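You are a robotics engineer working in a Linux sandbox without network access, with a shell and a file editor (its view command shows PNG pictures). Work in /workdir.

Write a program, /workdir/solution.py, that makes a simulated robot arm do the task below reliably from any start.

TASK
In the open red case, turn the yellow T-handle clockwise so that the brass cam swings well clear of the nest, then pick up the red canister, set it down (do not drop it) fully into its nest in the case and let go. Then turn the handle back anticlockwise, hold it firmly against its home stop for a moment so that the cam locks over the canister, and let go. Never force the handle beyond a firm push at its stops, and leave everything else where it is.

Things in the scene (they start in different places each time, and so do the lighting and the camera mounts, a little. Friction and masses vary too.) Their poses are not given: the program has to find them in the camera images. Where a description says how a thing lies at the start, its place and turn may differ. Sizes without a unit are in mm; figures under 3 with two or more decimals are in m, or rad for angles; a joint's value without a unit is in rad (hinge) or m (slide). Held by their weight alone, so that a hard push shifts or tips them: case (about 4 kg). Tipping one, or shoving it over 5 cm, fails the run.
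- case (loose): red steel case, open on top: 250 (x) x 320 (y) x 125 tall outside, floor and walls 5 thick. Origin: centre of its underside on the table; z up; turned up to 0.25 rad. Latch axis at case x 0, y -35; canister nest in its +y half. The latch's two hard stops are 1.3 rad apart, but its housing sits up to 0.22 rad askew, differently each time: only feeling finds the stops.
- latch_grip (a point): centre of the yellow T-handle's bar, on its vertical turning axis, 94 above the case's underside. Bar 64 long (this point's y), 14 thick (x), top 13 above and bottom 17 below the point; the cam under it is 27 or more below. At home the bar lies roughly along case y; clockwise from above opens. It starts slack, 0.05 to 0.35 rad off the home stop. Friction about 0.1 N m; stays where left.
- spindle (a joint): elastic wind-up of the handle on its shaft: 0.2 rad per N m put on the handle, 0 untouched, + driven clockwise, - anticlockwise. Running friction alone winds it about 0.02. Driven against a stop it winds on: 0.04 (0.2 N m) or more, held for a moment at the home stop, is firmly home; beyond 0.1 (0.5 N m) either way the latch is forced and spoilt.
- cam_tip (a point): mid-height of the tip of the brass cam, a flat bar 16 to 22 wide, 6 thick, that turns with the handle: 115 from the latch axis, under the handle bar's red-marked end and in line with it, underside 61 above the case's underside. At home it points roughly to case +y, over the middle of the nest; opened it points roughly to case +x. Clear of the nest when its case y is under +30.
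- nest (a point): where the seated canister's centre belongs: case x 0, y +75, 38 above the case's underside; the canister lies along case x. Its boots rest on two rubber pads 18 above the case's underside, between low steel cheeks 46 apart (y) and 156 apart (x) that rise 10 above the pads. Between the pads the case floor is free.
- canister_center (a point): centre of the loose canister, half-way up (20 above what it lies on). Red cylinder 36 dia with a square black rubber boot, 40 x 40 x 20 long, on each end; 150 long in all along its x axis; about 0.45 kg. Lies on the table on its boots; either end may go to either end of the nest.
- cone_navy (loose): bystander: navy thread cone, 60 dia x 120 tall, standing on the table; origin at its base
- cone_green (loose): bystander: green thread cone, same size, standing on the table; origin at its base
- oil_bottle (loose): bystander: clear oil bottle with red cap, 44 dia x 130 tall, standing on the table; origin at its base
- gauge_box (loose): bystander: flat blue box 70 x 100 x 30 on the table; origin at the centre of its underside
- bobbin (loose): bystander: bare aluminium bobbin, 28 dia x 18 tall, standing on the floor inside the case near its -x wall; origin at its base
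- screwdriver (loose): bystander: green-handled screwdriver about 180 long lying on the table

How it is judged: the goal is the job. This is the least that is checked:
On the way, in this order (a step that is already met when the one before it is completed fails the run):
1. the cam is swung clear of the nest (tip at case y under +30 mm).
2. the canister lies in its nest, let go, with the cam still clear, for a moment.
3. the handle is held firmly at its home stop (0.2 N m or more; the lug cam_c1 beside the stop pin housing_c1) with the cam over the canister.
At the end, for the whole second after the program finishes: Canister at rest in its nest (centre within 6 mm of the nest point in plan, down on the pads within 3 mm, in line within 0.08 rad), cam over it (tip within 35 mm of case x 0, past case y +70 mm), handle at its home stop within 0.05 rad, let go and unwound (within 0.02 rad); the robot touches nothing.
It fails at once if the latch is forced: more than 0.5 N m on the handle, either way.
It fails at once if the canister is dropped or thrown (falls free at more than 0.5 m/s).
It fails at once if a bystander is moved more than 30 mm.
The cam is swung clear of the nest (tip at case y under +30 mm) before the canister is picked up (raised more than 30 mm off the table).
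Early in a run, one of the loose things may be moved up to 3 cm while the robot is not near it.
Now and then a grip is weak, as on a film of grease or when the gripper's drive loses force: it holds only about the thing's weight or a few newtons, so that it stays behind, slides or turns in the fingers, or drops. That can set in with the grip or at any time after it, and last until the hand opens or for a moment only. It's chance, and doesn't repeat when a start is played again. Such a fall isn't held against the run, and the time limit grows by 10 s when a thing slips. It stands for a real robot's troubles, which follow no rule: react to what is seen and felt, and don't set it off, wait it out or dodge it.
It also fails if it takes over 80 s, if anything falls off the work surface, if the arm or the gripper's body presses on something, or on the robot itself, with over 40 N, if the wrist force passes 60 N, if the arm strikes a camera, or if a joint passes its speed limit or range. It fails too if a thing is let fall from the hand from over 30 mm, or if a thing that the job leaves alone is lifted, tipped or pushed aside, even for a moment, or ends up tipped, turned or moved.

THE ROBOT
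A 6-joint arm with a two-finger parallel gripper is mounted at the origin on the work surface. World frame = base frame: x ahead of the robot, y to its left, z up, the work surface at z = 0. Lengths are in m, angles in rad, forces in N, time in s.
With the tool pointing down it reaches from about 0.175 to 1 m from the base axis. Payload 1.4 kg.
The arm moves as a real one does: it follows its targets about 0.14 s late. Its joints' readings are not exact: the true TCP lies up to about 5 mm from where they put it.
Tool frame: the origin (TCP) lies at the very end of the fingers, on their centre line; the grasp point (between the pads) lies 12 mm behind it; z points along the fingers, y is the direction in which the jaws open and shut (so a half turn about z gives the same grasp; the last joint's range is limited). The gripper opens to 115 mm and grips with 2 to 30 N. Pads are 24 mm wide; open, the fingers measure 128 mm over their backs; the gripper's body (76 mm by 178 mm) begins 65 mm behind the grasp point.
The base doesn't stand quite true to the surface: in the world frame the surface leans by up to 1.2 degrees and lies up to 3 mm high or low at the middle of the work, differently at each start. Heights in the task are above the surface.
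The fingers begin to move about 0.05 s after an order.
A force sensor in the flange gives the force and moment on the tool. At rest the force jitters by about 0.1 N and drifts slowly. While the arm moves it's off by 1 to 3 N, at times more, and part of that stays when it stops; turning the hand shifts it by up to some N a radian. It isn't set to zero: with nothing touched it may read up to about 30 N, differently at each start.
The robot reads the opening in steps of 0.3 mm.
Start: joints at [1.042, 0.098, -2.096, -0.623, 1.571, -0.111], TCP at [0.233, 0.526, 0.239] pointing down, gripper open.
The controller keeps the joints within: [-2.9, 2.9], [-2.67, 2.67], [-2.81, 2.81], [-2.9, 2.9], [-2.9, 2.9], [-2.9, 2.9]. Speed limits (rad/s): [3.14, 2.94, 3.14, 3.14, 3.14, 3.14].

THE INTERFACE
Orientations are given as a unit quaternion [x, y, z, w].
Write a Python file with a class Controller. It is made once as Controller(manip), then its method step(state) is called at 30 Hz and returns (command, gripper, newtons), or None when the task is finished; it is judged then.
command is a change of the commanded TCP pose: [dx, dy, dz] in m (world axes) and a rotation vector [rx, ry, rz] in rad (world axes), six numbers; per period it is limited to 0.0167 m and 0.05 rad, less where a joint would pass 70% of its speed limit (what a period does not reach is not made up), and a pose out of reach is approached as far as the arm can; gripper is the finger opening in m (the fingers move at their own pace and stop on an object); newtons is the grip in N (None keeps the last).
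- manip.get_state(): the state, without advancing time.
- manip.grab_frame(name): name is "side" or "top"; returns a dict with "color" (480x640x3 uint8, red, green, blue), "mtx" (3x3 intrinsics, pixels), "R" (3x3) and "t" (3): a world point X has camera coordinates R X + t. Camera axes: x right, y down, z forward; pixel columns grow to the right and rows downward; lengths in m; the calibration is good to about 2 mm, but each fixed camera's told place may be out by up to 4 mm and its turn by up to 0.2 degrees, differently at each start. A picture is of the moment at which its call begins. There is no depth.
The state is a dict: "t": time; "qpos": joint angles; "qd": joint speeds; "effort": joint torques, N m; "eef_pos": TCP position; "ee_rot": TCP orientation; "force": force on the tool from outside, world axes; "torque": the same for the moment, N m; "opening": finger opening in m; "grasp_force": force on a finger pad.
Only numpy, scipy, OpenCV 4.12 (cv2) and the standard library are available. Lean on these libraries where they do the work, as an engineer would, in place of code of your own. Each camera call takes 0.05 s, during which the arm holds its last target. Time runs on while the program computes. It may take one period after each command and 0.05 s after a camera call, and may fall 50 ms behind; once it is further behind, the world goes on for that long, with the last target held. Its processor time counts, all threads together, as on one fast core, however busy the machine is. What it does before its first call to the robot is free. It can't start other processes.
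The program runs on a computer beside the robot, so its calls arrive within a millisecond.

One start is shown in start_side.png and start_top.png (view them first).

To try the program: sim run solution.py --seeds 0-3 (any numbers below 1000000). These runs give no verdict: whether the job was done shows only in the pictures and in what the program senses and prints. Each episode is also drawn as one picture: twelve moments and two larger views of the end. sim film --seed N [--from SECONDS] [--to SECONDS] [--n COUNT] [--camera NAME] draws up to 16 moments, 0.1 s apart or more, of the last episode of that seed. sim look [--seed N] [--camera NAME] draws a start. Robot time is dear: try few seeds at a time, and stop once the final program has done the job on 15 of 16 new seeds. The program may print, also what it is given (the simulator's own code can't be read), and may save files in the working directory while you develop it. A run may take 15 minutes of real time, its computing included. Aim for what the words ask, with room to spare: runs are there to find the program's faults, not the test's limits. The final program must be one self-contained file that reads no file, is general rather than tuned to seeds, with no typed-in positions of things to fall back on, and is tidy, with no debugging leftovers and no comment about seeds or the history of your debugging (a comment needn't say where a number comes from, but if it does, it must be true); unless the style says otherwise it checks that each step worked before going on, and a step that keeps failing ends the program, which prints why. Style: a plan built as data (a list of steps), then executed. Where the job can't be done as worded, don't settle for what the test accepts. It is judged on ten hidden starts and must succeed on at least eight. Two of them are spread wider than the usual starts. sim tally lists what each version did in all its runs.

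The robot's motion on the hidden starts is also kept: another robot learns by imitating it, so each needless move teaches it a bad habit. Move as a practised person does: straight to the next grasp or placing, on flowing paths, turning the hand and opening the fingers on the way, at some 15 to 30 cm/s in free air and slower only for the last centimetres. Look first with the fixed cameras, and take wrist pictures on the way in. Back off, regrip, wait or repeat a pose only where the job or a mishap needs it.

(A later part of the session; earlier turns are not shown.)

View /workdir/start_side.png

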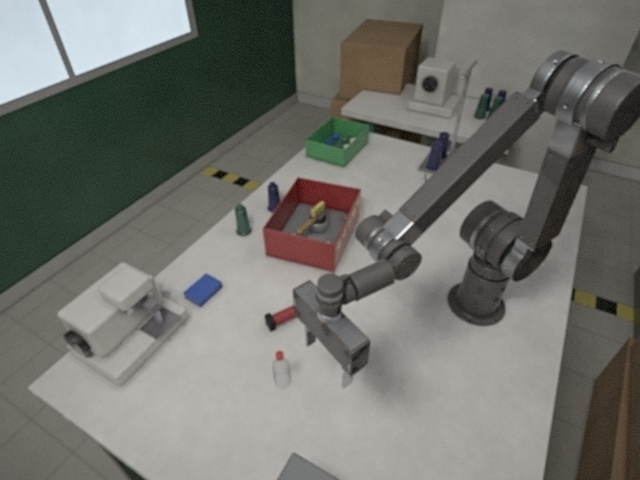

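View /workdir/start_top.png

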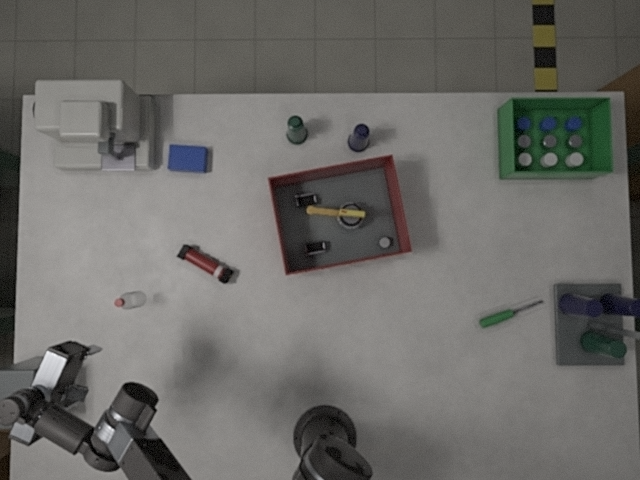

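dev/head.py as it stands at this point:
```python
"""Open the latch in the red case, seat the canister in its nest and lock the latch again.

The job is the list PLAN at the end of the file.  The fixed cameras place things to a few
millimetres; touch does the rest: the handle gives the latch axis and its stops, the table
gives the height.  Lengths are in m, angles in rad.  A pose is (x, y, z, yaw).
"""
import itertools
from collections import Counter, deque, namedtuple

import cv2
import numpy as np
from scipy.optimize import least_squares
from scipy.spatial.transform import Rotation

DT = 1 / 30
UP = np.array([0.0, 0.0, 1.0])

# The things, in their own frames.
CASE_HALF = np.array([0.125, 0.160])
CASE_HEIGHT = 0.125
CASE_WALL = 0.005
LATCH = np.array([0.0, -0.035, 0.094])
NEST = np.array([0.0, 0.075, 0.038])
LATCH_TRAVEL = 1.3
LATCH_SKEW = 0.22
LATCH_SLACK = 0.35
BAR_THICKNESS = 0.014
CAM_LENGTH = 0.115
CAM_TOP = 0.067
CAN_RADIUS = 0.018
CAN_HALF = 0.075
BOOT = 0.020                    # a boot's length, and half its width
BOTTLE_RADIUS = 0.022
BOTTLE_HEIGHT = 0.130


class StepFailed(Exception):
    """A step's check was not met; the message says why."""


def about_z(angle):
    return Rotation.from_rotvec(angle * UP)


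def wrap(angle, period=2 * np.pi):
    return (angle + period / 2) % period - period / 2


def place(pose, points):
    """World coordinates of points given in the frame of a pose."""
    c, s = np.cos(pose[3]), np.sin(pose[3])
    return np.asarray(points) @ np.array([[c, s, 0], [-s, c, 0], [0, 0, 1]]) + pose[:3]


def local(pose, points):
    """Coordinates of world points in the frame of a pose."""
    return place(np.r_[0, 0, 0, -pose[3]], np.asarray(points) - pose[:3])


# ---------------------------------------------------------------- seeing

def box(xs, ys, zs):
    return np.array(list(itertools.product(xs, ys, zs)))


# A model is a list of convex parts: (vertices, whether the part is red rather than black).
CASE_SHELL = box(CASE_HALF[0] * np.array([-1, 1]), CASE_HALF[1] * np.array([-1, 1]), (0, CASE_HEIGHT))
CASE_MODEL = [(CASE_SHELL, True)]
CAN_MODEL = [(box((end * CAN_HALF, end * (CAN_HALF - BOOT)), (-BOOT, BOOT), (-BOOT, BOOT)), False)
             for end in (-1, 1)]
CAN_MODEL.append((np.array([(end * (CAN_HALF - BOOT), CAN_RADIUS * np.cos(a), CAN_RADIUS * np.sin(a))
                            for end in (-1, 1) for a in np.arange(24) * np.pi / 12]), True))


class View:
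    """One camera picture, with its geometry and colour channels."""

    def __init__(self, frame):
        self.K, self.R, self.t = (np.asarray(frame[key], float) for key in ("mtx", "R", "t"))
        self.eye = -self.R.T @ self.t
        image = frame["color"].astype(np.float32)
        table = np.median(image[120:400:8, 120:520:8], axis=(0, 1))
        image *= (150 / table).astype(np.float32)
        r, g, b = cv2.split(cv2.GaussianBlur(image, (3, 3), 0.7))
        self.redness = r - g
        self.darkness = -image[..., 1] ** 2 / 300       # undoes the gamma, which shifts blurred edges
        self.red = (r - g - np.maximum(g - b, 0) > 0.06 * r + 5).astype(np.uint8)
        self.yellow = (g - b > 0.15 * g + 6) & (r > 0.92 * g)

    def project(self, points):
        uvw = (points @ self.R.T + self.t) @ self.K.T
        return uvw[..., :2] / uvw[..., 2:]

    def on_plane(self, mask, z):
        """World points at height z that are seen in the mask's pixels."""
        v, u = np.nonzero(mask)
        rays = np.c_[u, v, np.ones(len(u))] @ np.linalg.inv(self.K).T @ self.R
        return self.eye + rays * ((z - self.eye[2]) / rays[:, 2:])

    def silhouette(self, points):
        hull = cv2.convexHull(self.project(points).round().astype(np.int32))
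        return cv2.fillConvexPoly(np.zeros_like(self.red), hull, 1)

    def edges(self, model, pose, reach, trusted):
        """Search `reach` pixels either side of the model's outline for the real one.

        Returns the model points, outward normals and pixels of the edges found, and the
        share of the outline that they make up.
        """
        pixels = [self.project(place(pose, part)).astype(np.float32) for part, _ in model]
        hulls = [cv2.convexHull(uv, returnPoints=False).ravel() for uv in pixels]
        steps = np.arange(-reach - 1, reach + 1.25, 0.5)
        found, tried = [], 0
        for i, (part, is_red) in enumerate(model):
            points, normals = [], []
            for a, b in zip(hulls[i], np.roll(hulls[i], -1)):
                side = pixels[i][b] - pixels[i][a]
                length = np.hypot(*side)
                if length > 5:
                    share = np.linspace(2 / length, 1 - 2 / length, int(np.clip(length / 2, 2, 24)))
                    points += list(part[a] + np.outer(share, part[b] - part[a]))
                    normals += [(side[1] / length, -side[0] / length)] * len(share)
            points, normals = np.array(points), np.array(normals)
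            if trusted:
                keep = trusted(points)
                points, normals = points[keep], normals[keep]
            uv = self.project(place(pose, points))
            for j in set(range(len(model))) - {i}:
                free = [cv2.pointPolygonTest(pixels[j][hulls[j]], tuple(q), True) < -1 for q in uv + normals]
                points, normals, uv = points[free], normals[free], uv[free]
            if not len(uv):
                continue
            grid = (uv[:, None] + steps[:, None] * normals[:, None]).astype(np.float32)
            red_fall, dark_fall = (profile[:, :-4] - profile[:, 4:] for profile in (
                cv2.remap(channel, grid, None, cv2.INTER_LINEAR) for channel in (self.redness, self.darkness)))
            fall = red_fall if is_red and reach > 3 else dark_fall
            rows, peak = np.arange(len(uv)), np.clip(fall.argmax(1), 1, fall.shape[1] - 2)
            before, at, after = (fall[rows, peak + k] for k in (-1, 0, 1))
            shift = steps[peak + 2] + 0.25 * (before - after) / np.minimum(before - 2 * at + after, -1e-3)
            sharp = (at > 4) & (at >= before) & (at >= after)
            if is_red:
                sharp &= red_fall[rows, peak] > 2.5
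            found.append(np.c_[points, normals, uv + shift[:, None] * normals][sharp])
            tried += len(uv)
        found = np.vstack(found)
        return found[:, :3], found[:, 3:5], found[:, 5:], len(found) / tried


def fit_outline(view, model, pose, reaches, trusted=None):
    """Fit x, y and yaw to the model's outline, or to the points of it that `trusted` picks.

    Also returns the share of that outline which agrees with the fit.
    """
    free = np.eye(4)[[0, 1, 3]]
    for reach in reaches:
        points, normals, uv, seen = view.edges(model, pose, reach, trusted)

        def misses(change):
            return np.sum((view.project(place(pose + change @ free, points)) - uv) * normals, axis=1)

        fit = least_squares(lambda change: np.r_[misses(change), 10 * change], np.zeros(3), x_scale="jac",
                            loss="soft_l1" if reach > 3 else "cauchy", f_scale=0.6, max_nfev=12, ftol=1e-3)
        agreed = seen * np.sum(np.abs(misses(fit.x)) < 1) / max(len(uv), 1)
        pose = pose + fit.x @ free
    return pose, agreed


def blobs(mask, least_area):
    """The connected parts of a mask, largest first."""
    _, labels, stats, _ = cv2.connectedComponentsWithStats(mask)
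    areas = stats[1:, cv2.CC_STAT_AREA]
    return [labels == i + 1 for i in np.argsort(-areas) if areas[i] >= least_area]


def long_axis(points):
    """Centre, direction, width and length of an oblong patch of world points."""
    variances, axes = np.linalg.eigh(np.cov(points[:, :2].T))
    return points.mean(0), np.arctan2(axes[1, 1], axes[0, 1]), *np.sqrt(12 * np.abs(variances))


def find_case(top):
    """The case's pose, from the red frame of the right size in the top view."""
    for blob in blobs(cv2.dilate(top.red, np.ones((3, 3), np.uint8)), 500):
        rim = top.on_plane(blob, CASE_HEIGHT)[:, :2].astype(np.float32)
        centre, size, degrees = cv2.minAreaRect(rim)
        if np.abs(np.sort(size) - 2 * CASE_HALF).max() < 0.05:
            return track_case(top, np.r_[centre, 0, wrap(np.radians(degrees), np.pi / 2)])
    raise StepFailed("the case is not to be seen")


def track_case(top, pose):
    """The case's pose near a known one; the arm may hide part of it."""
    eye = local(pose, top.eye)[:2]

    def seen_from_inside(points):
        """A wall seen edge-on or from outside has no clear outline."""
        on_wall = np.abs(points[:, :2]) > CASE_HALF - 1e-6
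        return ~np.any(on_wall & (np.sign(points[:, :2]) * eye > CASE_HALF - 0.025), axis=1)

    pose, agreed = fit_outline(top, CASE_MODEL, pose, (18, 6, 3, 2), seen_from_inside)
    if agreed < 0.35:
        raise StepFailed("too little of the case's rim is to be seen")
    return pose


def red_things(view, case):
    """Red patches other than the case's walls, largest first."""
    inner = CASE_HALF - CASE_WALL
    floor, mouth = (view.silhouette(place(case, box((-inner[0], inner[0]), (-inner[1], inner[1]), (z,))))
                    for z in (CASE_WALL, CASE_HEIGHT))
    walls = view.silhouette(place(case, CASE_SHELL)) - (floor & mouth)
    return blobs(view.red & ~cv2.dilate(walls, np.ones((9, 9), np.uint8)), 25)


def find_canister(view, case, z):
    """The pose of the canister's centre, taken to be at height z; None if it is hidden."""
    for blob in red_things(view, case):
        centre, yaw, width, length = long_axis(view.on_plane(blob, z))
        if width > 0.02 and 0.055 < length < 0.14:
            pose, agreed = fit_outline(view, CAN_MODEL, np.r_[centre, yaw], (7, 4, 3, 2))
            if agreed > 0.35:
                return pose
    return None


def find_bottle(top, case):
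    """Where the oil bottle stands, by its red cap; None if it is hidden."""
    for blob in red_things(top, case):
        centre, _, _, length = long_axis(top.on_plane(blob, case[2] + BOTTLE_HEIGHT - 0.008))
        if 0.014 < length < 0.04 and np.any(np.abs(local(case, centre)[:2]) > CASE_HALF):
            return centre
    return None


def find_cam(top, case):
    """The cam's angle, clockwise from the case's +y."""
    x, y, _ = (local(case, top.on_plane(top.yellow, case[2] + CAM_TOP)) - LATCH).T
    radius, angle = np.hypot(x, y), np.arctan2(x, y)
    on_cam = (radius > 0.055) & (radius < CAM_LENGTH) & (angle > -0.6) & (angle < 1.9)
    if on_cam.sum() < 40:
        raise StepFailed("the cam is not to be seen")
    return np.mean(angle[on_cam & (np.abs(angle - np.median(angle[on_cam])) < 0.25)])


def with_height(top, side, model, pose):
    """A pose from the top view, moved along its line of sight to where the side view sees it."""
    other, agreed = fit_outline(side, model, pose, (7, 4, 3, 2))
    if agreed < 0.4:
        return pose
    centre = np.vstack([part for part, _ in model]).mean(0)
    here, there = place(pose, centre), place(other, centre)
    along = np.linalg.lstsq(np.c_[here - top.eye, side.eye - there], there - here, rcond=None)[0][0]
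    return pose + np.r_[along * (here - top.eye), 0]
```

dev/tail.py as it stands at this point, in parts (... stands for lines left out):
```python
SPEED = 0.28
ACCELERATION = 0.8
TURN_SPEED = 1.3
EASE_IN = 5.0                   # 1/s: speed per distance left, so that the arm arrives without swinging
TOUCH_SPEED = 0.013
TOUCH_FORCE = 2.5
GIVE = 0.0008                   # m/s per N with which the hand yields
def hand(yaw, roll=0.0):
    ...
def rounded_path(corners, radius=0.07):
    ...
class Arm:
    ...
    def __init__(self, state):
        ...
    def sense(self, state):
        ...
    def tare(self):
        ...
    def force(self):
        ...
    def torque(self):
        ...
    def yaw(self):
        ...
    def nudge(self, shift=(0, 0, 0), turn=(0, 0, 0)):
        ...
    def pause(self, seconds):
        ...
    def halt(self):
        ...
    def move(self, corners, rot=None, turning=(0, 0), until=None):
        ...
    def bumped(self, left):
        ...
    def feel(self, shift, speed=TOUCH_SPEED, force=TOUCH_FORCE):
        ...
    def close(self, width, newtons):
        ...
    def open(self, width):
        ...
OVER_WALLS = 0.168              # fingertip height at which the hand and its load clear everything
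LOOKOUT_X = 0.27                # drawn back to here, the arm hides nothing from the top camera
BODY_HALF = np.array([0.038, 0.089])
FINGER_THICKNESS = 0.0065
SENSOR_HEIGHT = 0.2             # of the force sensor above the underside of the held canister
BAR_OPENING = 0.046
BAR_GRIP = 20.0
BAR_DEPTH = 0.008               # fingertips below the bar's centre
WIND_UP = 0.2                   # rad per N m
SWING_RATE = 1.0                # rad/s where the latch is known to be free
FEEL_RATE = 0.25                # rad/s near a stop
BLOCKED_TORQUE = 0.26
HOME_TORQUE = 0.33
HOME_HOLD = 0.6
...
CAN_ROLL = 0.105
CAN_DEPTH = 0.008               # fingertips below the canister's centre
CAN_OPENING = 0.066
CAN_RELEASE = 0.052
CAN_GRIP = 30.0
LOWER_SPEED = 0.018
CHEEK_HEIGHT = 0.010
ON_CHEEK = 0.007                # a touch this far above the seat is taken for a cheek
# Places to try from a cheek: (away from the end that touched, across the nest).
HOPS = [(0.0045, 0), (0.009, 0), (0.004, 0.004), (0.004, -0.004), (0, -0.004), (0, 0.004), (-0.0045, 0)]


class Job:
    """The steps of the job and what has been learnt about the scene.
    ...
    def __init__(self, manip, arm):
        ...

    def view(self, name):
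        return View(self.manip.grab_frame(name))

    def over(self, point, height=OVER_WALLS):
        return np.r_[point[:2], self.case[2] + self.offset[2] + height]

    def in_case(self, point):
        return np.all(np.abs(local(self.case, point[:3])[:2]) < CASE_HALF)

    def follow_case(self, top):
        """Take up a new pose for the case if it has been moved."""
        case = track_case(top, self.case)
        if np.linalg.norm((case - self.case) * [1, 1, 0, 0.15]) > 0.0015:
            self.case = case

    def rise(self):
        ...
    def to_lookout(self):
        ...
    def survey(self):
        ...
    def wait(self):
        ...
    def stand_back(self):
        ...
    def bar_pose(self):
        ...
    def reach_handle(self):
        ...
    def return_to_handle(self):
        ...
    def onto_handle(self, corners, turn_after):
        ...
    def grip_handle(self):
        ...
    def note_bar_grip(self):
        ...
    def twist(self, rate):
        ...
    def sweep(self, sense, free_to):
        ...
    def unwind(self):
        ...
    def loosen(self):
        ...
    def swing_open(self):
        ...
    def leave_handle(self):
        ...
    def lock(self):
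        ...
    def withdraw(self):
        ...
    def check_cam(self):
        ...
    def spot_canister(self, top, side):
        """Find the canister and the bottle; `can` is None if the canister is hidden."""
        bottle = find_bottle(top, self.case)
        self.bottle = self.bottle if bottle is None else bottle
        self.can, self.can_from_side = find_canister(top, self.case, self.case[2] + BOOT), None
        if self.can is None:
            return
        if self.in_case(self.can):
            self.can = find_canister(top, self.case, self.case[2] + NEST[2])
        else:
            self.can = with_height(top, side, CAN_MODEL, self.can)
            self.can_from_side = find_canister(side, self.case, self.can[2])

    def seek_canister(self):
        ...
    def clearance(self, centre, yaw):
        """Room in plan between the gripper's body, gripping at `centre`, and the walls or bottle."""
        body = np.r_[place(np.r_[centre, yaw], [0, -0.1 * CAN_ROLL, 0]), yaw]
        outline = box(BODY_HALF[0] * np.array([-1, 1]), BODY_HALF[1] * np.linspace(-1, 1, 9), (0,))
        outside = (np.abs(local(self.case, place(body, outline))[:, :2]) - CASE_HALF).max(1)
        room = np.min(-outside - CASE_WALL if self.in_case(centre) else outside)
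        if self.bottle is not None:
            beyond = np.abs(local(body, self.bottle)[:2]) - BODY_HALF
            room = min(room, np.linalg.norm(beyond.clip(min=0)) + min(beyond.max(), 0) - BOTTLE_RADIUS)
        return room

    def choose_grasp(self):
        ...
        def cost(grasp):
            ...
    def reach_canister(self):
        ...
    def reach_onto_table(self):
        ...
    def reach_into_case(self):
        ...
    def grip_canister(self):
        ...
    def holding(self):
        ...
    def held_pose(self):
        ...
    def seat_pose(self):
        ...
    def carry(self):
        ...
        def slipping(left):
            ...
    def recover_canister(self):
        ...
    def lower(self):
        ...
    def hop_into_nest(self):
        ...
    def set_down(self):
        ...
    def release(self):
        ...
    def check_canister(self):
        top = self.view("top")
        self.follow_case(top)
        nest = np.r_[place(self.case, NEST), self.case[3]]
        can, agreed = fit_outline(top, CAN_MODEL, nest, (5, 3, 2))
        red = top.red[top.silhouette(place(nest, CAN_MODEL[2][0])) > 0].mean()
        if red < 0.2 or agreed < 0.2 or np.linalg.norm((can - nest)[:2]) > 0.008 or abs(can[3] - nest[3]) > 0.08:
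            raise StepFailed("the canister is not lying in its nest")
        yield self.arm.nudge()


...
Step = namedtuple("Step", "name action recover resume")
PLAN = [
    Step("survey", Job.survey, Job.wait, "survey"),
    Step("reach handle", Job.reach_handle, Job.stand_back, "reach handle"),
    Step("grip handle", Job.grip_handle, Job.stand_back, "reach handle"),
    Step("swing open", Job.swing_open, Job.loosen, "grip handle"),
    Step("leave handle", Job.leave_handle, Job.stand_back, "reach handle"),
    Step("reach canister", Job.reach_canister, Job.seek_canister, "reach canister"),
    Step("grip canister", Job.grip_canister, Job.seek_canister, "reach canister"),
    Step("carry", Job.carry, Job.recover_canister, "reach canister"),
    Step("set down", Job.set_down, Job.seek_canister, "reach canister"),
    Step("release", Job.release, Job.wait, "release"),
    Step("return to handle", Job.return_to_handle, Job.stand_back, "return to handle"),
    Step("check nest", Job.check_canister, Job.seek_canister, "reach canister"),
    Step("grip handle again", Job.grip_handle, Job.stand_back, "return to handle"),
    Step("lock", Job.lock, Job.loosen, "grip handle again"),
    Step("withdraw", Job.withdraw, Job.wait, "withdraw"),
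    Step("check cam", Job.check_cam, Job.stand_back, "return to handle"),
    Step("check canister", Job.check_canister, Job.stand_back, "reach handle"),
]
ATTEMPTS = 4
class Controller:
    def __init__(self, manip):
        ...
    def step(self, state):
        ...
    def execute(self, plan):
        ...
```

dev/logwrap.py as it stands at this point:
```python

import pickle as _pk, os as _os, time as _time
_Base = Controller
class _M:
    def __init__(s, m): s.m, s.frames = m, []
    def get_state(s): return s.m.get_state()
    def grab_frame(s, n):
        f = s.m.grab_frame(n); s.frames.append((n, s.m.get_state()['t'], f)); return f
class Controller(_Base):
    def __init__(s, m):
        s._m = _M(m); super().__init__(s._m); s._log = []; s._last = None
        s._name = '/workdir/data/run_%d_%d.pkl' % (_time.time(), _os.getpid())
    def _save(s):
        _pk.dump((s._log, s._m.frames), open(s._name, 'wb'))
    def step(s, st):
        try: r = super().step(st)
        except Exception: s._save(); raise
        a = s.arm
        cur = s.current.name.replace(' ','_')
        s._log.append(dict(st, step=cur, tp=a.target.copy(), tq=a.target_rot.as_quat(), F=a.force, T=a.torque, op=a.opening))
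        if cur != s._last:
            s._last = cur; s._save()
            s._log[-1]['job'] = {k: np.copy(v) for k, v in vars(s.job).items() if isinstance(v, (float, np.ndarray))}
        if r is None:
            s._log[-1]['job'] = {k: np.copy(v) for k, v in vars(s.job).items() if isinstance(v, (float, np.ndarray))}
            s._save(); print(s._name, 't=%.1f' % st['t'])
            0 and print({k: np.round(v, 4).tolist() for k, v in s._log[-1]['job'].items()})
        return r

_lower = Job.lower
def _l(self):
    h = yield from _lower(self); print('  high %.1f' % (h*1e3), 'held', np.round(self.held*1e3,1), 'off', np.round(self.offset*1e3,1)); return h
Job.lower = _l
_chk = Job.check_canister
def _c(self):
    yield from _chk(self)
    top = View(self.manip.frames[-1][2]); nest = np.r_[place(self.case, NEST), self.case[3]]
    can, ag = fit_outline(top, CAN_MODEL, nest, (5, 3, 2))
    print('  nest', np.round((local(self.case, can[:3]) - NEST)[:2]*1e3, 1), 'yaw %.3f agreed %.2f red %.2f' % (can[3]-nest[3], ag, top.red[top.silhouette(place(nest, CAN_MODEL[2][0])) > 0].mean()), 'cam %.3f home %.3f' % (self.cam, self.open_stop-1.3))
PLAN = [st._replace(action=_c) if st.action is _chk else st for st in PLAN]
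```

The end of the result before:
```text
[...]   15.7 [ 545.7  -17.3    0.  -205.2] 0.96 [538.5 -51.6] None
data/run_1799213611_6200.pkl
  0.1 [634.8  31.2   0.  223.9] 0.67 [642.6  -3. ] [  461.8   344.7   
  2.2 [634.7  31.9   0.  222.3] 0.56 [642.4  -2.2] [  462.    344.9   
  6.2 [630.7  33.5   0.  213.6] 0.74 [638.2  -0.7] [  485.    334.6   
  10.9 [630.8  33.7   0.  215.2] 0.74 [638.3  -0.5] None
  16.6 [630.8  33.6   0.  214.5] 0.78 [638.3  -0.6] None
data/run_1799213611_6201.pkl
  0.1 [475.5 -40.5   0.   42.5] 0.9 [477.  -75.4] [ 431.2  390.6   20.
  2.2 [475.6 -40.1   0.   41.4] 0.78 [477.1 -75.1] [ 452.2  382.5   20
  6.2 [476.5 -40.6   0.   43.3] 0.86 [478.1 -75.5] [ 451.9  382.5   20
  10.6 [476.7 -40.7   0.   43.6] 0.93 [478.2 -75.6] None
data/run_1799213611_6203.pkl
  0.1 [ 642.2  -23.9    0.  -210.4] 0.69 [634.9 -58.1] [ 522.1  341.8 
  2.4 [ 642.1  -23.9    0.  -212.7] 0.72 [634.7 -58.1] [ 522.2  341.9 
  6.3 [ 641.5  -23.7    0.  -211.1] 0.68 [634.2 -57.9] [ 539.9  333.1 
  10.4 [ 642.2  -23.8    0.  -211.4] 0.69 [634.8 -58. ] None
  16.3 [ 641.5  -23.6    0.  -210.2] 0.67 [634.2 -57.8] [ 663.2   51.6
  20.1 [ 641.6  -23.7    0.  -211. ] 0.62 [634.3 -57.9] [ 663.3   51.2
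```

```bash
cd /workdir; cat > dev/sum.py <<'E'
import pickle,sys,glob,numpy as np
from scipy.spatial.transform import Rotation as Rot
for f in sorted(glob.glob('data/run_*'))[int(sys.argv[1]):]:
    log,fr=pickle.load(open(f,'rb')); o=[]
    def seg(n): return [l for l in log if l['step']==n]
    for n in('grip_handle','swing_open','grip_canister','set_down','grip_handle_again','lock'):
        L=seg(n)
        if L: F=np.array([l['F'] for l in L]); T=np.array([l['T'][2] for l in L]); o.append('%s %.1fs F%.0f/%.0f T%.2f/%.2f'%(n[:9],len(L)/30,np.hypot(F[:,0],F[:,1]).max(),abs(F[:,2]).max(),T.min(),T.max()))
    L=seg('withdraw'); 
    if len(L)>12: o.append('drift %.3f'%np.mean([l['T'][2] for l in L[8:12]]))
    print(f[-8:],' | '.join(o))
E
cat > dev/go.sh <<'E'
cd /workdir; cat dev/head.py dev/tail.py > solution.py; cat solution.py dev/logwrap.py $2 > dev/try.py; sim run dev/try.py --seeds $1
E
bash dev/go.sh 0-3; python3 dev/sum.py -4
```

```text
seed 0: ran (22.44 s, 0.11 s of it while the program computed)
  peaks (forces smoothed over 0.04 s; joint_speed as a share of its limit): {'wrist_N': 22.63, 'joint_speed': 0.31}
  printed:
      high 3.9 held [-0.5  0.  -6.9] off [-6.6 -1.8  3.1]
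      nest [ 3.8 -1.2] yaw -0.019 agreed 0.30 red 0.90 cam 1.372 home 0.072
      nest [-3.4  3.1] yaw -0.030 agreed 0.29 red 0.76 cam 0.065 home 0.072
    Done: the canister is in its nest and the latch is locked.
    /workdir/data/run_1799213879_10193.pkl t=21.1
seed 1: stopped at 37.93 s: the program stopped with an error, or used up its computing time (37.93 s, 0.25 s of it while the program computed)
  peaks (forces smoothed over 0.04 s; joint_speed as a share of its limit): {'wrist_N': 17.3, 'joint_speed': 0.41}
  printed:
    Traceback (most recent call last):
      File "/workdir/dev/try.py", line 928, in step
        s._save(); print(s._name, 't=%.1f' % st['t'])
        ~~~~~~~^^
      File "/workdir/dev/try.py", line 916, in _save
        _pk.dump((s._log, s._m.frames), open(s._name, 'wb'))
        ~~~~~~~~^^^^^^^^^^^^^^^^^^^^^^^^^^^^^^^^^^^^^^^^^^^^
    OSError: [Errno 27] File too large
      high 1.4 held [-1.2  0.  -6. ] off [ 1.5 -9.4 -6. ]
      nest [ 1.5 -3.4] yaw 0.006 agreed 0.29 red 0.85 cam 1.534 home 0.234
    20.9 s, check canister: the canister is not lying in its nest
    28.5 s, reach canister: the canister is not to be seen
    32.8 s, reach canister: the canister is not to be seen at rest
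    35.4 s, reach canister: the canister is not to be seen at rest
    37.9 s, reach canister: the canister is not to be seen at rest
    Giving up: 'reach canister' failed 4 times.
seed 2: ran (26.33 s)
  peaks (forces smoothed over 0.04 s; joint_speed as a share of its limit): {'wrist_N': 21.86, 'joint_speed': 0.57}
  printed:
      high 11.5 held [-0.   0.  -6.4] off [-7.6 -2.   3.3]
      high 1.9 held [-0.   0.  -6.4] off [-7.6 -2.   3.3]
    16.2 s, check nest: the canister is not lying in its nest
    20.1 s, check nest: the canister is not to be seen at rest
    22.6 s, check nest: the canister is not to be seen at rest
    25.0 s, check nest: the canister is not to be seen at rest
    Giving up: 'check nest' failed 4 times.
    /workdir/data/run_1799213878_10197.pkl t=25.0
seed 3: ran (22.43 s, 0.17 s of it while the program computed)
  peaks (forces smoothed over 0.04 s; joint_speed as a share of its limit): {'wrist_N': 23.87, 'joint_speed': 0.32}
  printed:
      high -1.7 held [-0.5 -0.  -6.8] off [-1.9  1.1  1.8]
      nest [6.4 4.2] yaw 0.039 agreed 0.21 red 0.92 cam 1.404 home 0.104
      nest [1.5 0.5] yaw -0.025 agreed 0.30 red 0.81 cam 0.102 home 0.104
    Done: the canister is in its nest and the latch is locked.
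    /workdir/data/run_1799213878_10203.pkl t=21.1
seed 0 drawn, picture: /workdir/pics/film_22_0.png
seed 1 drawn, picture: /workdir/pics/film_22_1.png
seed 2 drawn, picture: /workdir/pics/film_22_2.png
seed 3 drawn, picture: /workdir/pics/film_22_3.png
4 run
0197.pkl grip_hand 0.7s F6/7 T-0.03/0.00 | swing_ope 2.2s F5/7 T-0.03/0.23 | grip_cani 0.4s F7/5 T-0.13/0.01 | set_down 2.0s F14/19 T-0.02/0.24
0203.pkl grip_hand 0.6s F9/13 T0.00/0.04 | swing_ope 2.6s F5/6 T0.02/0.26 | grip_cani 0.4s F3/3 T-0.05/0.00 | set_down 1.3s F11/19 T-0.04/0.25 | grip_hand 0.4s F2/4 T-0.01/0.03 | lock 2.9s F6/7 T-0.37/0.01 | drift -0.009
0193.pkl grip_hand 0.7s F7/6 T-0.08/0.00 | swing_ope 2.3s F7/7 T-0.06/0.26 | grip_cani 0.4s F4/1 T-0.07/0.00 | set_down 1.0s F8/14 T-0.02/0.12 | grip_hand 0.4s F7/4 T-0.02/0.01 | lock 2.9s F4/8 T-0.36/-0.02 | drift 0.004
Traceback (most recent call last):
  File "/workdir/dev/sum.py", line 4, in <module>
    log,fr=pickle.load(open(f,'rb')); o=[]
           ~~~~~~~~~~~^^^^^^^^^^^^^^
_pickle.UnpicklingError: pickle data was truncated
```

```bash
cd /workdir; ls -la data/run*; rm data/run_1799213879_1019[!3]* data/run_179921387?_10195* 2>/dev/null; cat > dev/nz.py <<'E'
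import pickle,sys,glob
sys.path.insert(0,'dev')
from head import *
out=[];S=[]
for f in sorted(glob.glob('data/run_*')):
    try: log,fr=pickle.load(open(f,'rb'))
    except Exception: continue
    c=[l['job']['case'] for l in log if 'job' in l and 'case' in l['job']][-1]
    for n,t,F in [x for x in fr if x[0]=='top' and x[1]>13.5][:2]:
        v=View(F); nest=np.r_[place(c,NEST),c[3]]; u=v.project(nest[:3]).astype(int)
        im=F['color'][u[1]-45:u[1]+45,u[0]-35:u[0]+35,::-1]; im=cv2.resize(np.clip(im*1.5,0,255).astype(np.uint8),None,fx=5,fy=5,interpolation=cv2.INTER_CUBIC)
        for part,_ in CAN_MODEL: cv2.polylines(im,[cv2.convexHull((((v.project(place(nest,part))-u+[35,45])*5+2)).astype(np.int32))],True,(0,255,0),1)
        cv2.putText(im,f[-8:-4]+' %.0f'%t,(5,20),0,.6,(255,255,255))
        out.append(im)
while len(out)%5: out.append(out[0]*0)
cv2.imwrite('dev/z.png',np.vstack([np.hstack(out[i:i+5]) for i in range(0,len(out),5)]))
E
python3 dev/nz.py
```

View /workdir/dev/z.png

```text
-rw-r--r-- 1 agent agent  5160714 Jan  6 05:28 data/run_1799213316_5359.pkl
-rw-r--r-- 1 agent agent  6826528 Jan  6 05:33 data/run_1799213611_6199.pkl
-rw-r--r-- 1 agent agent  6843979 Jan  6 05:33 data/run_1799213611_6200.pkl
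-rw-r--r-- 1 agent agent  5777650 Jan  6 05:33 data/run_1799213611_6201.pkl
-rw-r--r-- 1 agent agent  7834547 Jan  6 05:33 data/run_1799213611_6203.pkl
-rw-r--r-- 1 agent agent 63196431 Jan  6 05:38 data/run_1799213878_10197.pkl
-rw-r--r-- 1 agent agent  9698241 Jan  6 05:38 data/run_1799213878_10203.pkl
-rw-r--r-- 1 agent agent  9699804 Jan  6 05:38 data/run_1799213879_10193.pkl
-rw-r--r-- 1 agent agent 67108864 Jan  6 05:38 data/run_1799213879_10195.pkl
```

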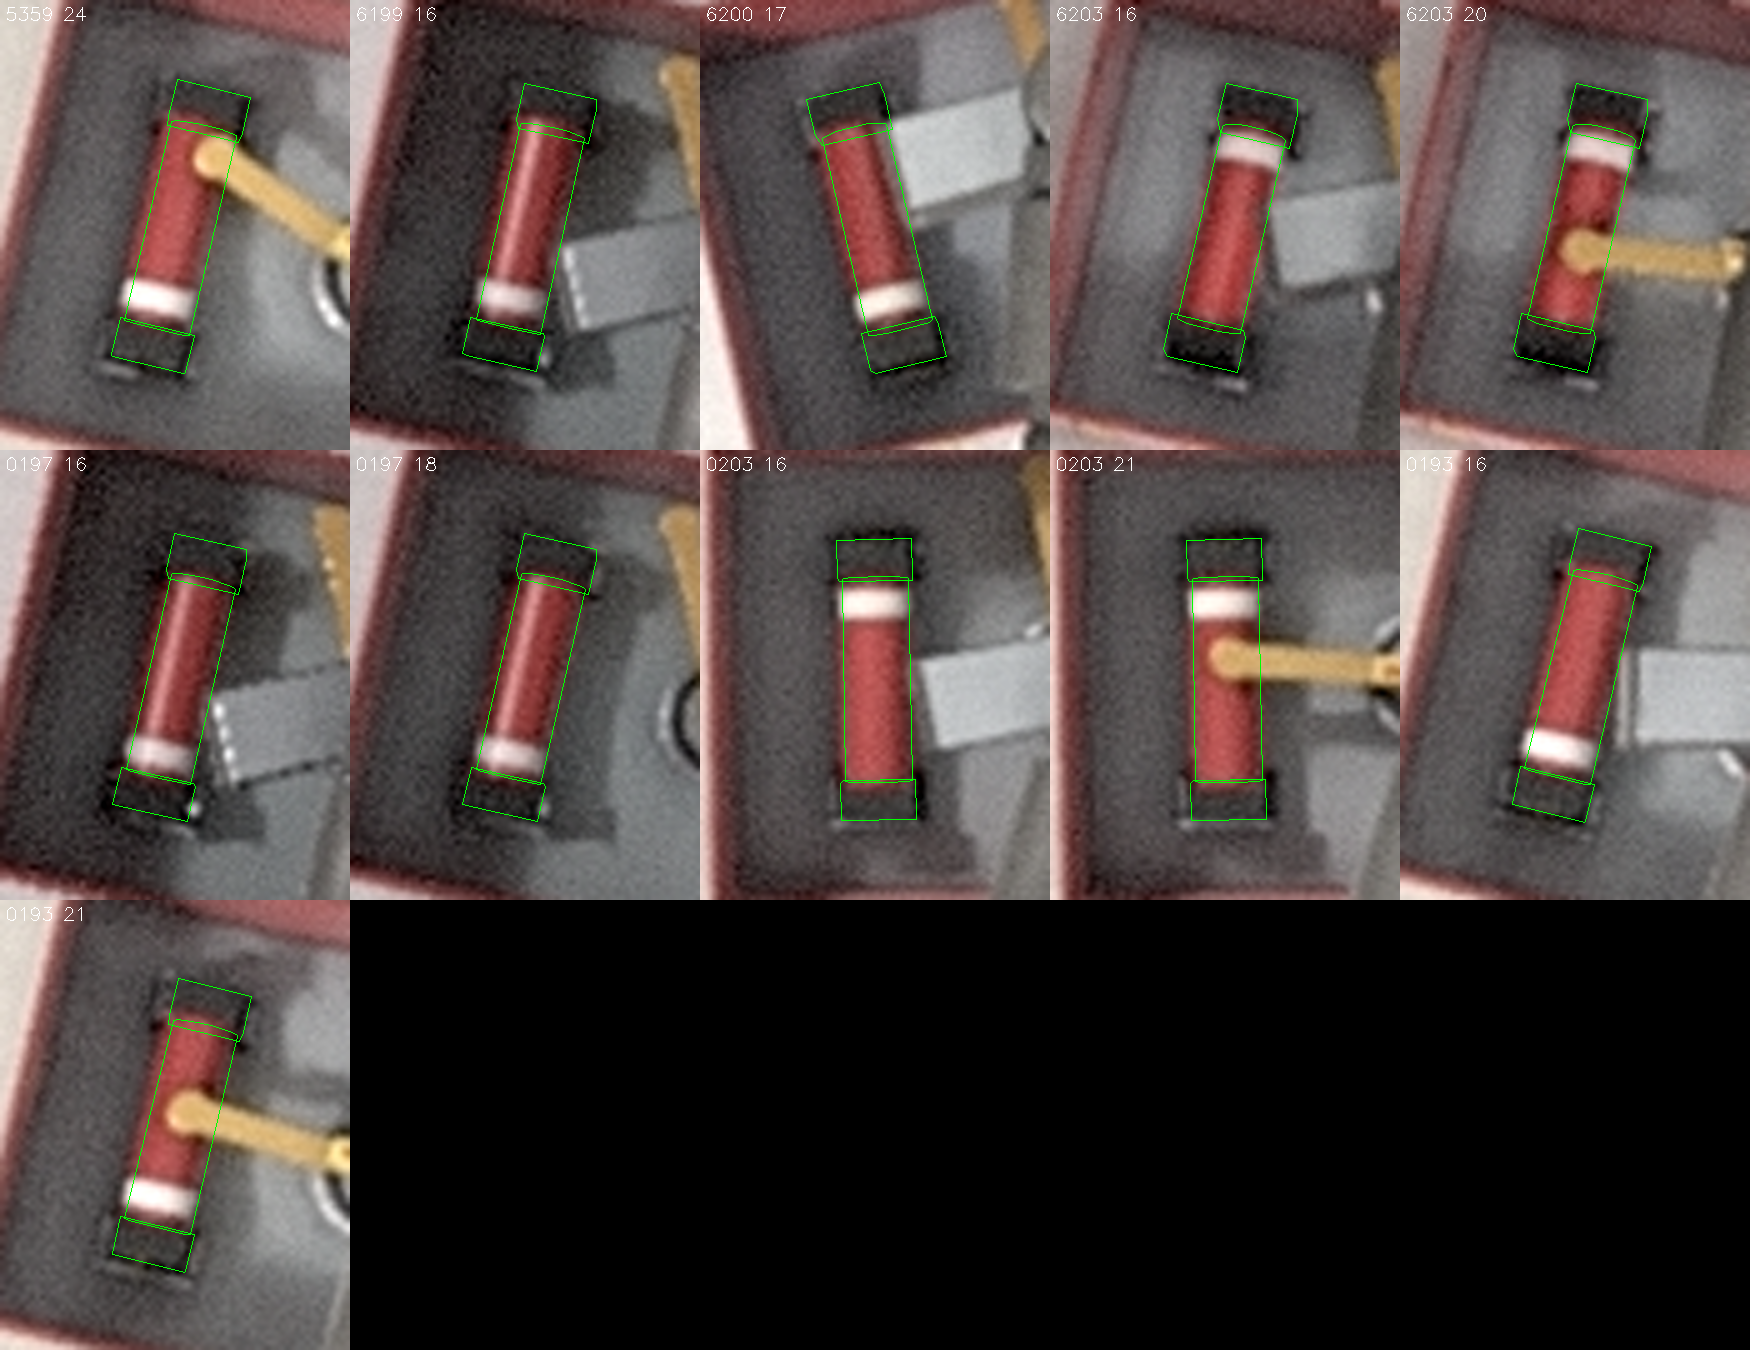

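```bash
cd /workdir; python3 - <<'E'
s=open('dev/head.py').read()
s=s.replace('''

class View:''','''
# The black boots do not show against the case's dark floor, so there the barrel alone is used.
BARREL_MODEL = [(box((BOOT - CAN_HALF, CAN_HALF - BOOT), (-CAN_RADIUS, CAN_RADIUS), (0.005,)), True)]
BAND_SHIFT = 0.013              # from the middle of the barrel's red part towards its white band


class View:''')
a=s.index('def find_canister'); b=s.index('def find_bottle')
s=s[:a]+'''def fit_barrel(view, pose):
    return fit_outline(view, BARREL_MODEL, pose, (5, 4, 4))


def find_canister(view, case, z):
    """The pose of the canister's centre, taken to be at height z; None if it is hidden."""
    for blob in red_things(view, case):
        centre, yaw, width, length = long_axis(view.on_plane(blob, z))
        if width < 0.02 or not 0.055 < length < 0.14:
            continue
        pose = np.r_[centre, yaw]
        if in_case(case, centre):
            ends = view.project(place(pose, [[length / 2 + 0.005, 0, 0], [-length / 2 - 0.005, 0, 0]]))
            ahead, behind = (view.darkness[round(v), round(u)] for u, v in ends)
            pose, agreed = fit_barrel(view, np.r_[place(pose, [BAND_SHIFT * np.sign(behind - ahead), 0, 0]), yaw])
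        else:
            pose, agreed = fit_outline(view, CAN_MODEL, pose, (7, 4, 3, 2))
        if agreed > 0.35:
            return pose
    return None


'''+s[b:]
s=s.replace('''# ---------------------------------------------------------------- seeing''','''def in_case(case, point):
    return np.all(np.abs(local(case, point[:3])[:2]) < CASE_HALF)


# ---------------------------------------------------------------- seeing''')
s=s.replace("np.any(np.abs(local(case, centre)[:2]) > CASE_HALF)","not in_case(case, centre)")
open('dev/head.py','w').write(s)
s=open('dev/tail.py').read()
s=s.replace('''    def in_case(self, point):
        return np.all(np.abs(local(self.case, point[:3])[:2]) < CASE_HALF)

''','').replace("self.in_case(","in_case(self.case, ")
a=s.index("        can, agreed = fit_outline(top, CAN_MODEL, nest"); b=s.index('            raise StepFailed("the canister is not lying')
s=s[:a]+'''        can, agreed = fit_barrel(top, nest)
        if agreed < 0.3 or np.linalg.norm((can - nest)[:2]) > 0.008 or abs(can[3] - nest[3]) > 0.08:
'''+s[b:]
s=s.replace("ON_CHEEK = 0.007 ","ON_CHEEK = 0.0065")
open('dev/tail.py','w').write(s)
s=open('dev/logwrap.py').read()
s=s.replace("fit_outline(top, CAN_MODEL, nest, (5, 3, 2))","fit_barrel(top, nest)").replace("s._m.frames)","s._m.frames[:24])")
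open('dev/logwrap.py','w').write(s)
E
cat > dev/nb.py <<'E'
import pickle,sys,glob
sys.path.insert(0,'dev')
from head import *
np.set_printoptions(precision=1,suppress=True,linewidth=200)
for f in sorted(glob.glob('data/run_*')):
    log,fr=pickle.load(open(f,'rb'))
    c=[l['job']['case'] for l in log if 'job' in l and 'case' in l['job']][-1]
    for n,t,F in [x for x in fr if x[0]=='top' and (x[1]>13.5 or 6<x[1]<7)][:3]:
        v=View(F); nest=np.r_[place(c,NEST),c[3]]
        p,a=fit_barrel(v,nest); k=find_canister(v,c,nest[2])
        rel=lambda p: None if p is None else np.r_[(local(c,p[:3])-NEST)[:2],wrap(p[3]-c[3],np.pi)]*1e3
        print(f[-8:],round(t),rel(p),round(a,2),rel(k))
E
python3 dev/nb.py
```

```text
5359.pkl 6 [0. 0. 0.] 0.0 [-117.   402.1  258.7]
5359.pkl 24 [1.2 4.6 1.5] 0.67 [1.3 4.6 6.7]
6199.pkl 6 [0. 0. 0.] 0.0 [-124.2  249.1 -571.8]
6199.pkl 16 [ 2.1  4.5 16.9] 0.75 [23.3  4.8  6.5]
6200.pkl 6 [-0.  0.  0.] 0.0 [-79.9 244.8 -78.6]
6200.pkl 17 [ 1.4  3.8 23.3] 0.87 [ 1.4  3.8 24.2]
6201.pkl 6 [-0.  0.  0.] 0.0 [  -7.4  344.3 1373.2]
6203.pkl 6 [-0.  0.  0.] 0.0 [ -176.4   248.6 -1213.9]
6203.pkl 16 [ 4.7  1.  19.6] 0.68 [ 4.6  1.1 20.1]
6203.pkl 20 [ 4.7  0.6 16. ] 0.68 [ 4.5  0.5 13. ]
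0197.pkl 6 [0. 0. 0.] 0.0 [-124.2  249.4 -570.4]
0197.pkl 16 [-1.5  4.  -0.8] 0.77 [-1.6  4.1 -1.8]
0197.pkl 18 [-1.6  3.5  8. ] 0.81 [-1.7  3.5  8.2]
0203.pkl 6 [0. 0. 0.] 0.0 [  -7.3  343.9 1376.7]
0203.pkl 16 [0.6 1.8 1.4] 0.75 [0.5 1.8 1.8]
0203.pkl 21 [0.5 2.  4.5] 0.75 [0.6 2.  7.3]
0193.pkl 7 [-0. -0.  0.] 0.0 [-116.1  402.6  258.7]
0193.pkl 16 [0.9 3.9 2.4] 0.75 [0.8 3.9 3.9]
0193.pkl 21 [1.3 3.9 9.4] 0.65 [ 1.4  4.1 10.4]
```

```bash
cd /workdir; python3 - <<'E'
s=open('dev/head.py').read()
s=s.replace("BAND_SHIFT = 0.013              # from the middle of the barrel's red part towards its white band\n","")
a=s.index("            ends = view.project"); b=s.index("        else:\n            pose, agreed = fit_outline(view, CAN")
s=s[:a]+"            pose, agreed = fit_barrel(view, centred_on_barrel(view, pose))\n"+s[b:]
s=s.replace('''def fit_barrel(''','''def centred_on_barrel(view, pose):
    """Slide a pose along its axis onto the brightest barrel-long stretch: red and white band alike."""
    axis = place(pose, np.outer(np.arange(-80, 81) * 0.001, [1, 0, 0]))
    profile = cv2.remap(view.brightness, view.project(axis)[None].astype(np.float32), None, cv2.INTER_LINEAR)[0]
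    span = round(2000 * (CAN_HALF - BOOT))
    return np.r_[axis[np.convolve(profile, np.ones(span), "valid").argmax() + span // 2], pose[3]]


def fit_barrel(''')
s=s.replace("        self.redness = r - g\n","        self.brightness, self.redness = r, r - g\n")
open('dev/head.py','w').write(s)
E
sed -i 's/(can - nest)\[:2\]) > 0.008/(can - nest)[:2]) > 0.01/' dev/tail.py; python3 dev/nb.py | grep -v " [67] \["; bash dev/go.sh 5-12; python3 dev/sum.py -8
```

```text
5359.pkl 24 [1.2 4.6 1.5] 0.67 [1.3 4.5 6.1]
6199.pkl 16 [ 2.1  4.5 16.9] 0.75 [ 2.1  4.6 15.5]
6200.pkl 17 [ 1.4  3.8 23.3] 0.87 [ 1.4  3.7 25.9]
6203.pkl 16 [ 4.7  1.  19.6] 0.68 [ 4.6  1.1 22. ]
6203.pkl 20 [ 4.7  0.6 16. ] 0.68 [ 4.6  0.7 15.6]
0197.pkl 16 [-1.5  4.  -0.8] 0.77 [-1.6  4.1 -1.1]
0197.pkl 18 [-1.6  3.5  8. ] 0.81 [-1.7  3.6  2.3]
0203.pkl 16 [0.6 1.8 1.4] 0.75 [0.6 1.8 3.4]
0203.pkl 21 [0.5 2.  4.5] 0.75 [0.6 2.  5.9]
0193.pkl 16 [0.9 3.9 2.4] 0.75 [0.9 3.9 2.1]
0193.pkl 21 [1.3 3.9 9.4] 0.65 [ 1.4  4.  13.7]
seed 5: ran (21.55 s, 0.15 s of it while the program computed)
  peaks (forces smoothed over 0.04 s; joint_speed as a share of its limit): {'wrist_N': 20.23, 'joint_speed': 0.43}
  printed:
      high 0.0 held [-0.6 -0.  -6.9] off [-1.  -3.1  0.2]
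      nest [0.  1.7] yaw 0.005 agreed 0.83 red 0.90 cam 1.127 home -0.173
      nest [0.  1.6] yaw 0.010 agreed 0.79 red 0.77 cam -0.202 home -0.173
    Done: the canister is in its nest and the latch is locked.
    /workdir/data/run_1799213975_20110.pkl t=20.2
seed 6: ran (26.22 s, 0.18 s of it while the program computed)
  peaks (forces smoothed over 0.04 s; joint_speed as a share of its limit): {'wrist_N': 22.95, 'joint_speed': 0.58}
  printed:
      high 0.4 held [ 0.3  0.  -6.6] off [-1.7 -0.8  1.7]
      nest [3.4 0.2] yaw 0.001 agreed 0.83 red 0.88 cam 1.335 home 0.035
    18.9 s, lock: the cam stopped short of home
    20.1 s, lock: the cam stopped short of home
    21.5 s, lock: the cam stopped short of home
      nest [3.7 0. ] yaw -0.002 agreed 0.83 red 0.76 cam -0.039 home 0.035
    Done: the canister is in its nest and the latch is locked.
    /workdir/data/run_1799213975_20112.pkl t=24.9
seed 7: ran (21.97 s, 0.17 s of it while the program computed)
  peaks (forces smoothed over 0.04 s; joint_speed as a share of its limit): {'wrist_N': 20.8, 'joint_speed': 0.32}
  printed:
      high -0.4 held [-0.3  0.  -7. ] off [-0.6 -0.5  2.6]
      nest [6.1 1.3] yaw -0.002 agreed 0.75 red 0.94 cam 1.342 home 0.042
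      nest [5.8 0.6] yaw -0.003 agreed 0.75 red 0.83 cam 0.007 home 0.042
    Done: the canister is in its nest and the latch is locked.
    /workdir/data/run_1799213975_20116.pkl t=20.7
seed 8: ran (22.45 s, 0.15 s of it while the program computed)
  peaks (forces smoothed over 0.04 s; joint_speed as a share of its limit): {'wrist_N': 19.56, 'joint_speed': 0.34}
  printed:
      high 1.4 held [-0.5  0.  -7.5] off [-3.5 -1.1 -2.6]
      nest [1.9 0. ] yaw -0.001 agreed 0.90 red 0.97 cam 1.302 home 0.002
      nest [1.6 0.2] yaw 0.010 agreed 0.81 red 0.89 cam -0.028 home 0.002
    Done: the canister is in its nest and the latch is locked.
    /workdir/data/run_1799213975_20118.pkl t=21.1
seed 9: ran (23.29 s, 0.23 s of it while the program computed)
  peaks (forces smoothed over 0.04 s; joint_speed as a share of its limit): {'wrist_N': 18.19, 'joint_speed': 0.46}
  printed:
      high 11.5 held [-1.2 -0.  -5.8] off [-9.5 -0.4 10.1]
      high 2.7 held [-1.2 -0.  -5.8] off [-9.5 -0.4 10.1]
      nest [-3.   4.3] yaw -0.001 agreed 0.75 red 0.94 cam 1.108 home -0.192
      nest [-3.   4.4] yaw 0.001 agreed 0.69 red 0.82 cam -0.184 home -0.192
    Done: the canister is in its nest and the latch is locked.
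    /workdir/data/run_1799213993_21959.pkl t=22.0
seed 10: ran (24.67 s, 0.1 s of it while the program computed)
  peaks (forces smoothed over 0.04 s; joint_speed as a share of its limit): {'wrist_N': 21.24, 'joint_speed': 0.32}
  printed:
      high 10.4 held [-0.9  0.  -6.7] off [-4.5 -0.6  8.6]
      high 1.3 held [-0.9  0.  -6.7] off [-4.5 -0.6  8.6]
      nest [1.4 2.6] yaw 0.003 agreed 0.74 red 0.86 cam 1.480 home 0.180
    19.3 s, lock: the cam stopped short of home
    20.8 s, lock: the cam stopped short of home
    22.1 s, lock: the cam stopped short of home
    23.3 s, lock: the cam stopped short of home
    Giving up: 'lock' failed 4 times.
    /workdir/data/run_1799213994_21962.pkl t=23.4
seed 11: ran (29.67 s, 0.39 s of it while the program computed)
  peaks (forces smoothed over 0.04 s; joint_speed as a share of its limit): {'wrist_N': 19.88, 'joint_speed': 0.46}
  printed:
    12.2 s, carry: the canister slipped out
      high -0.0 held [-1.3 -0.  -5.9] off [-0.1 -1.7 -3.7]
      nest [-1.9 -0.3] yaw 0.009 agreed 0.92 red 0.93 cam 1.145 home -0.155
      nest [-2.  -0.4] yaw 0.010 agreed 0.77 red 0.85 cam -0.172 home -0.155
    Done: the canister is in its nest and the latch is locked.
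    /workdir/data/run_1799213999_22545.pkl t=28.4
seed 12: ran (23.81 s, 0.26 s of it while the program computed)
  peaks (forces smoothed over 0.04 s; joint_speed as a share of its limit): {'wrist_N': 21.95, 'joint_speed': 0.44}
  printed:
    4.3 s, swing open: the cam stopped short of clearing the nest
      high -2.5 held [-0.5 -0.  -6.9] off [-1.7 -5.1  2.6]
      nest [-0.7 -0.4] yaw -0.011 agreed 0.87 red 0.99 cam 1.154 home -0.146
    18.1 s, lock: the cam stopped short of home
      nest [-0.8 -0.6] yaw -0.003 agreed 0.87 red 0.92 cam -0.124 home -0.146
    Done: the canister is in its nest and the latch is locked.
    /workdir/data/run_1799213999_22548.pkl t=22.5
seed 5 drawn, picture: /workdir/pics/film_30_5.png
seed 6 drawn, picture: /workdir/pics/film_30_6.png
seed 7 drawn, picture: /workdir/pics/film_30_7.png
seed 8 drawn, picture: /workdir/pics/film_30_8.png
seed 9 drawn, picture: /workdir/pics/film_30_9.png
seed 10 drawn, picture: /workdir/pics/film_30_10.png
seed 11 drawn, picture: /workdir/pics/film_30_11.png
seed 12 drawn, picture: /workdir/pics/film_30_12.png
8 run
0110.pkl grip_hand 0.4s F1/2 T-0.01/0.03 | swing_ope 2.0s F12/7 T-0.03/0.13 | grip_cani 0.4s F2/1 T-0.03/0.01 | set_down 1.2s F1/3 T-0.01/0.02 | grip_hand 0.4s F2/4 T-0.01/0.08 | lock 3.1s F6/7 T-0.33/0.07 | drift 0.076
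0112.pkl grip_hand 0.6s F8/12 T-0.08/0.02 | swing_ope 2.5s F5/6 T-0.15/0.10 | grip_cani 0.4s F3/4 T-0.13/0.02 | set_down 1.1s F1/3 T-0.03/0.01 | grip_hand 1.4s F9/9 T-0.14/0.10 | lock 5.9s F10/8 T-0.42/0.31 | drift -0.008
0116.pkl grip_hand 0.4s F4/3 T-0.01/0.05 | swing_ope 2.4s F6/8 T-0.01/0.15 | grip_cani 0.4s F3/1 T-0.03/0.01 | set_down 1.2s F8/15 T-0.01/0.15 | grip_hand 0.4s F3/3 T-0.01/0.07 | lock 3.2s F5/6 T-0.33/0.07 | drift 0.117
0118.pkl grip_hand 0.7s F8/7 T-0.06/0.01 | swing_ope 2.4s F5/5 T-0.05/0.19 | grip_cani 0.4s F3/1 T-0.03/0.01 | set_down 1.1s F14/25 T-0.01/0.22 | grip_hand 0.4s F2/4 T-0.02/0.05 | lock 3.0s F6/12 T-0.33/0.03 | drift 0.079
1959.pkl grip_hand 0.7s F8/6 T-0.06/0.00 | swing_ope 2.2s F6/4 T-0.05/0.35 | grip_cani 0.4s F4/11 T-0.01/0.11 | set_down 1.9s F3/7 T-0.18/0.03 | grip_hand 0.4s F7/10 T-0.07/0.00 | lock 2.7s F7/10 T-0.44/-0.05 | drift -0.122
1962.pkl grip_hand 0.6s F8/10 T-0.08/0.02 | swing_ope 3.0s F5/6 T-0.37/0.10 | grip_cani 0.4s F7/12 T-0.07/0.02 | set_down 1.9s F8/12 T-0.07/0.14 | grip_hand 1.7s F6/6 T-0.15/0.12 | lock 5.2s F15/10 T-0.34/0.51
2545.pkl grip_hand 0.4s F1/1 T-0.04/0.01 | swing_ope 2.2s F6/8 T-0.06/0.27 | grip_cani 0.8s F3/3 T-0.03/0.01 | set_down 1.2s F2/3 T-0.02/0.03 | grip_hand 0.4s F3/3 T-0.02/0.00 | lock 2.8s F5/8 T-0.39/-0.01 | drift -0.034
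2548.pkl grip_hand 0.7s F7/6 T-0.05/0.02 | swing_ope 3.0s F7/8 T-0.05/0.35 | grip_cani 0.4s F1/3 T-0.11/0.02 | set_down 1.3s F1/3 T-0.01/0.02 | grip_hand 0.8s F4/4 T-0.06/0.06 | lock 3.6s F6/7 T-0.42/0.05 | drift -0.092
```

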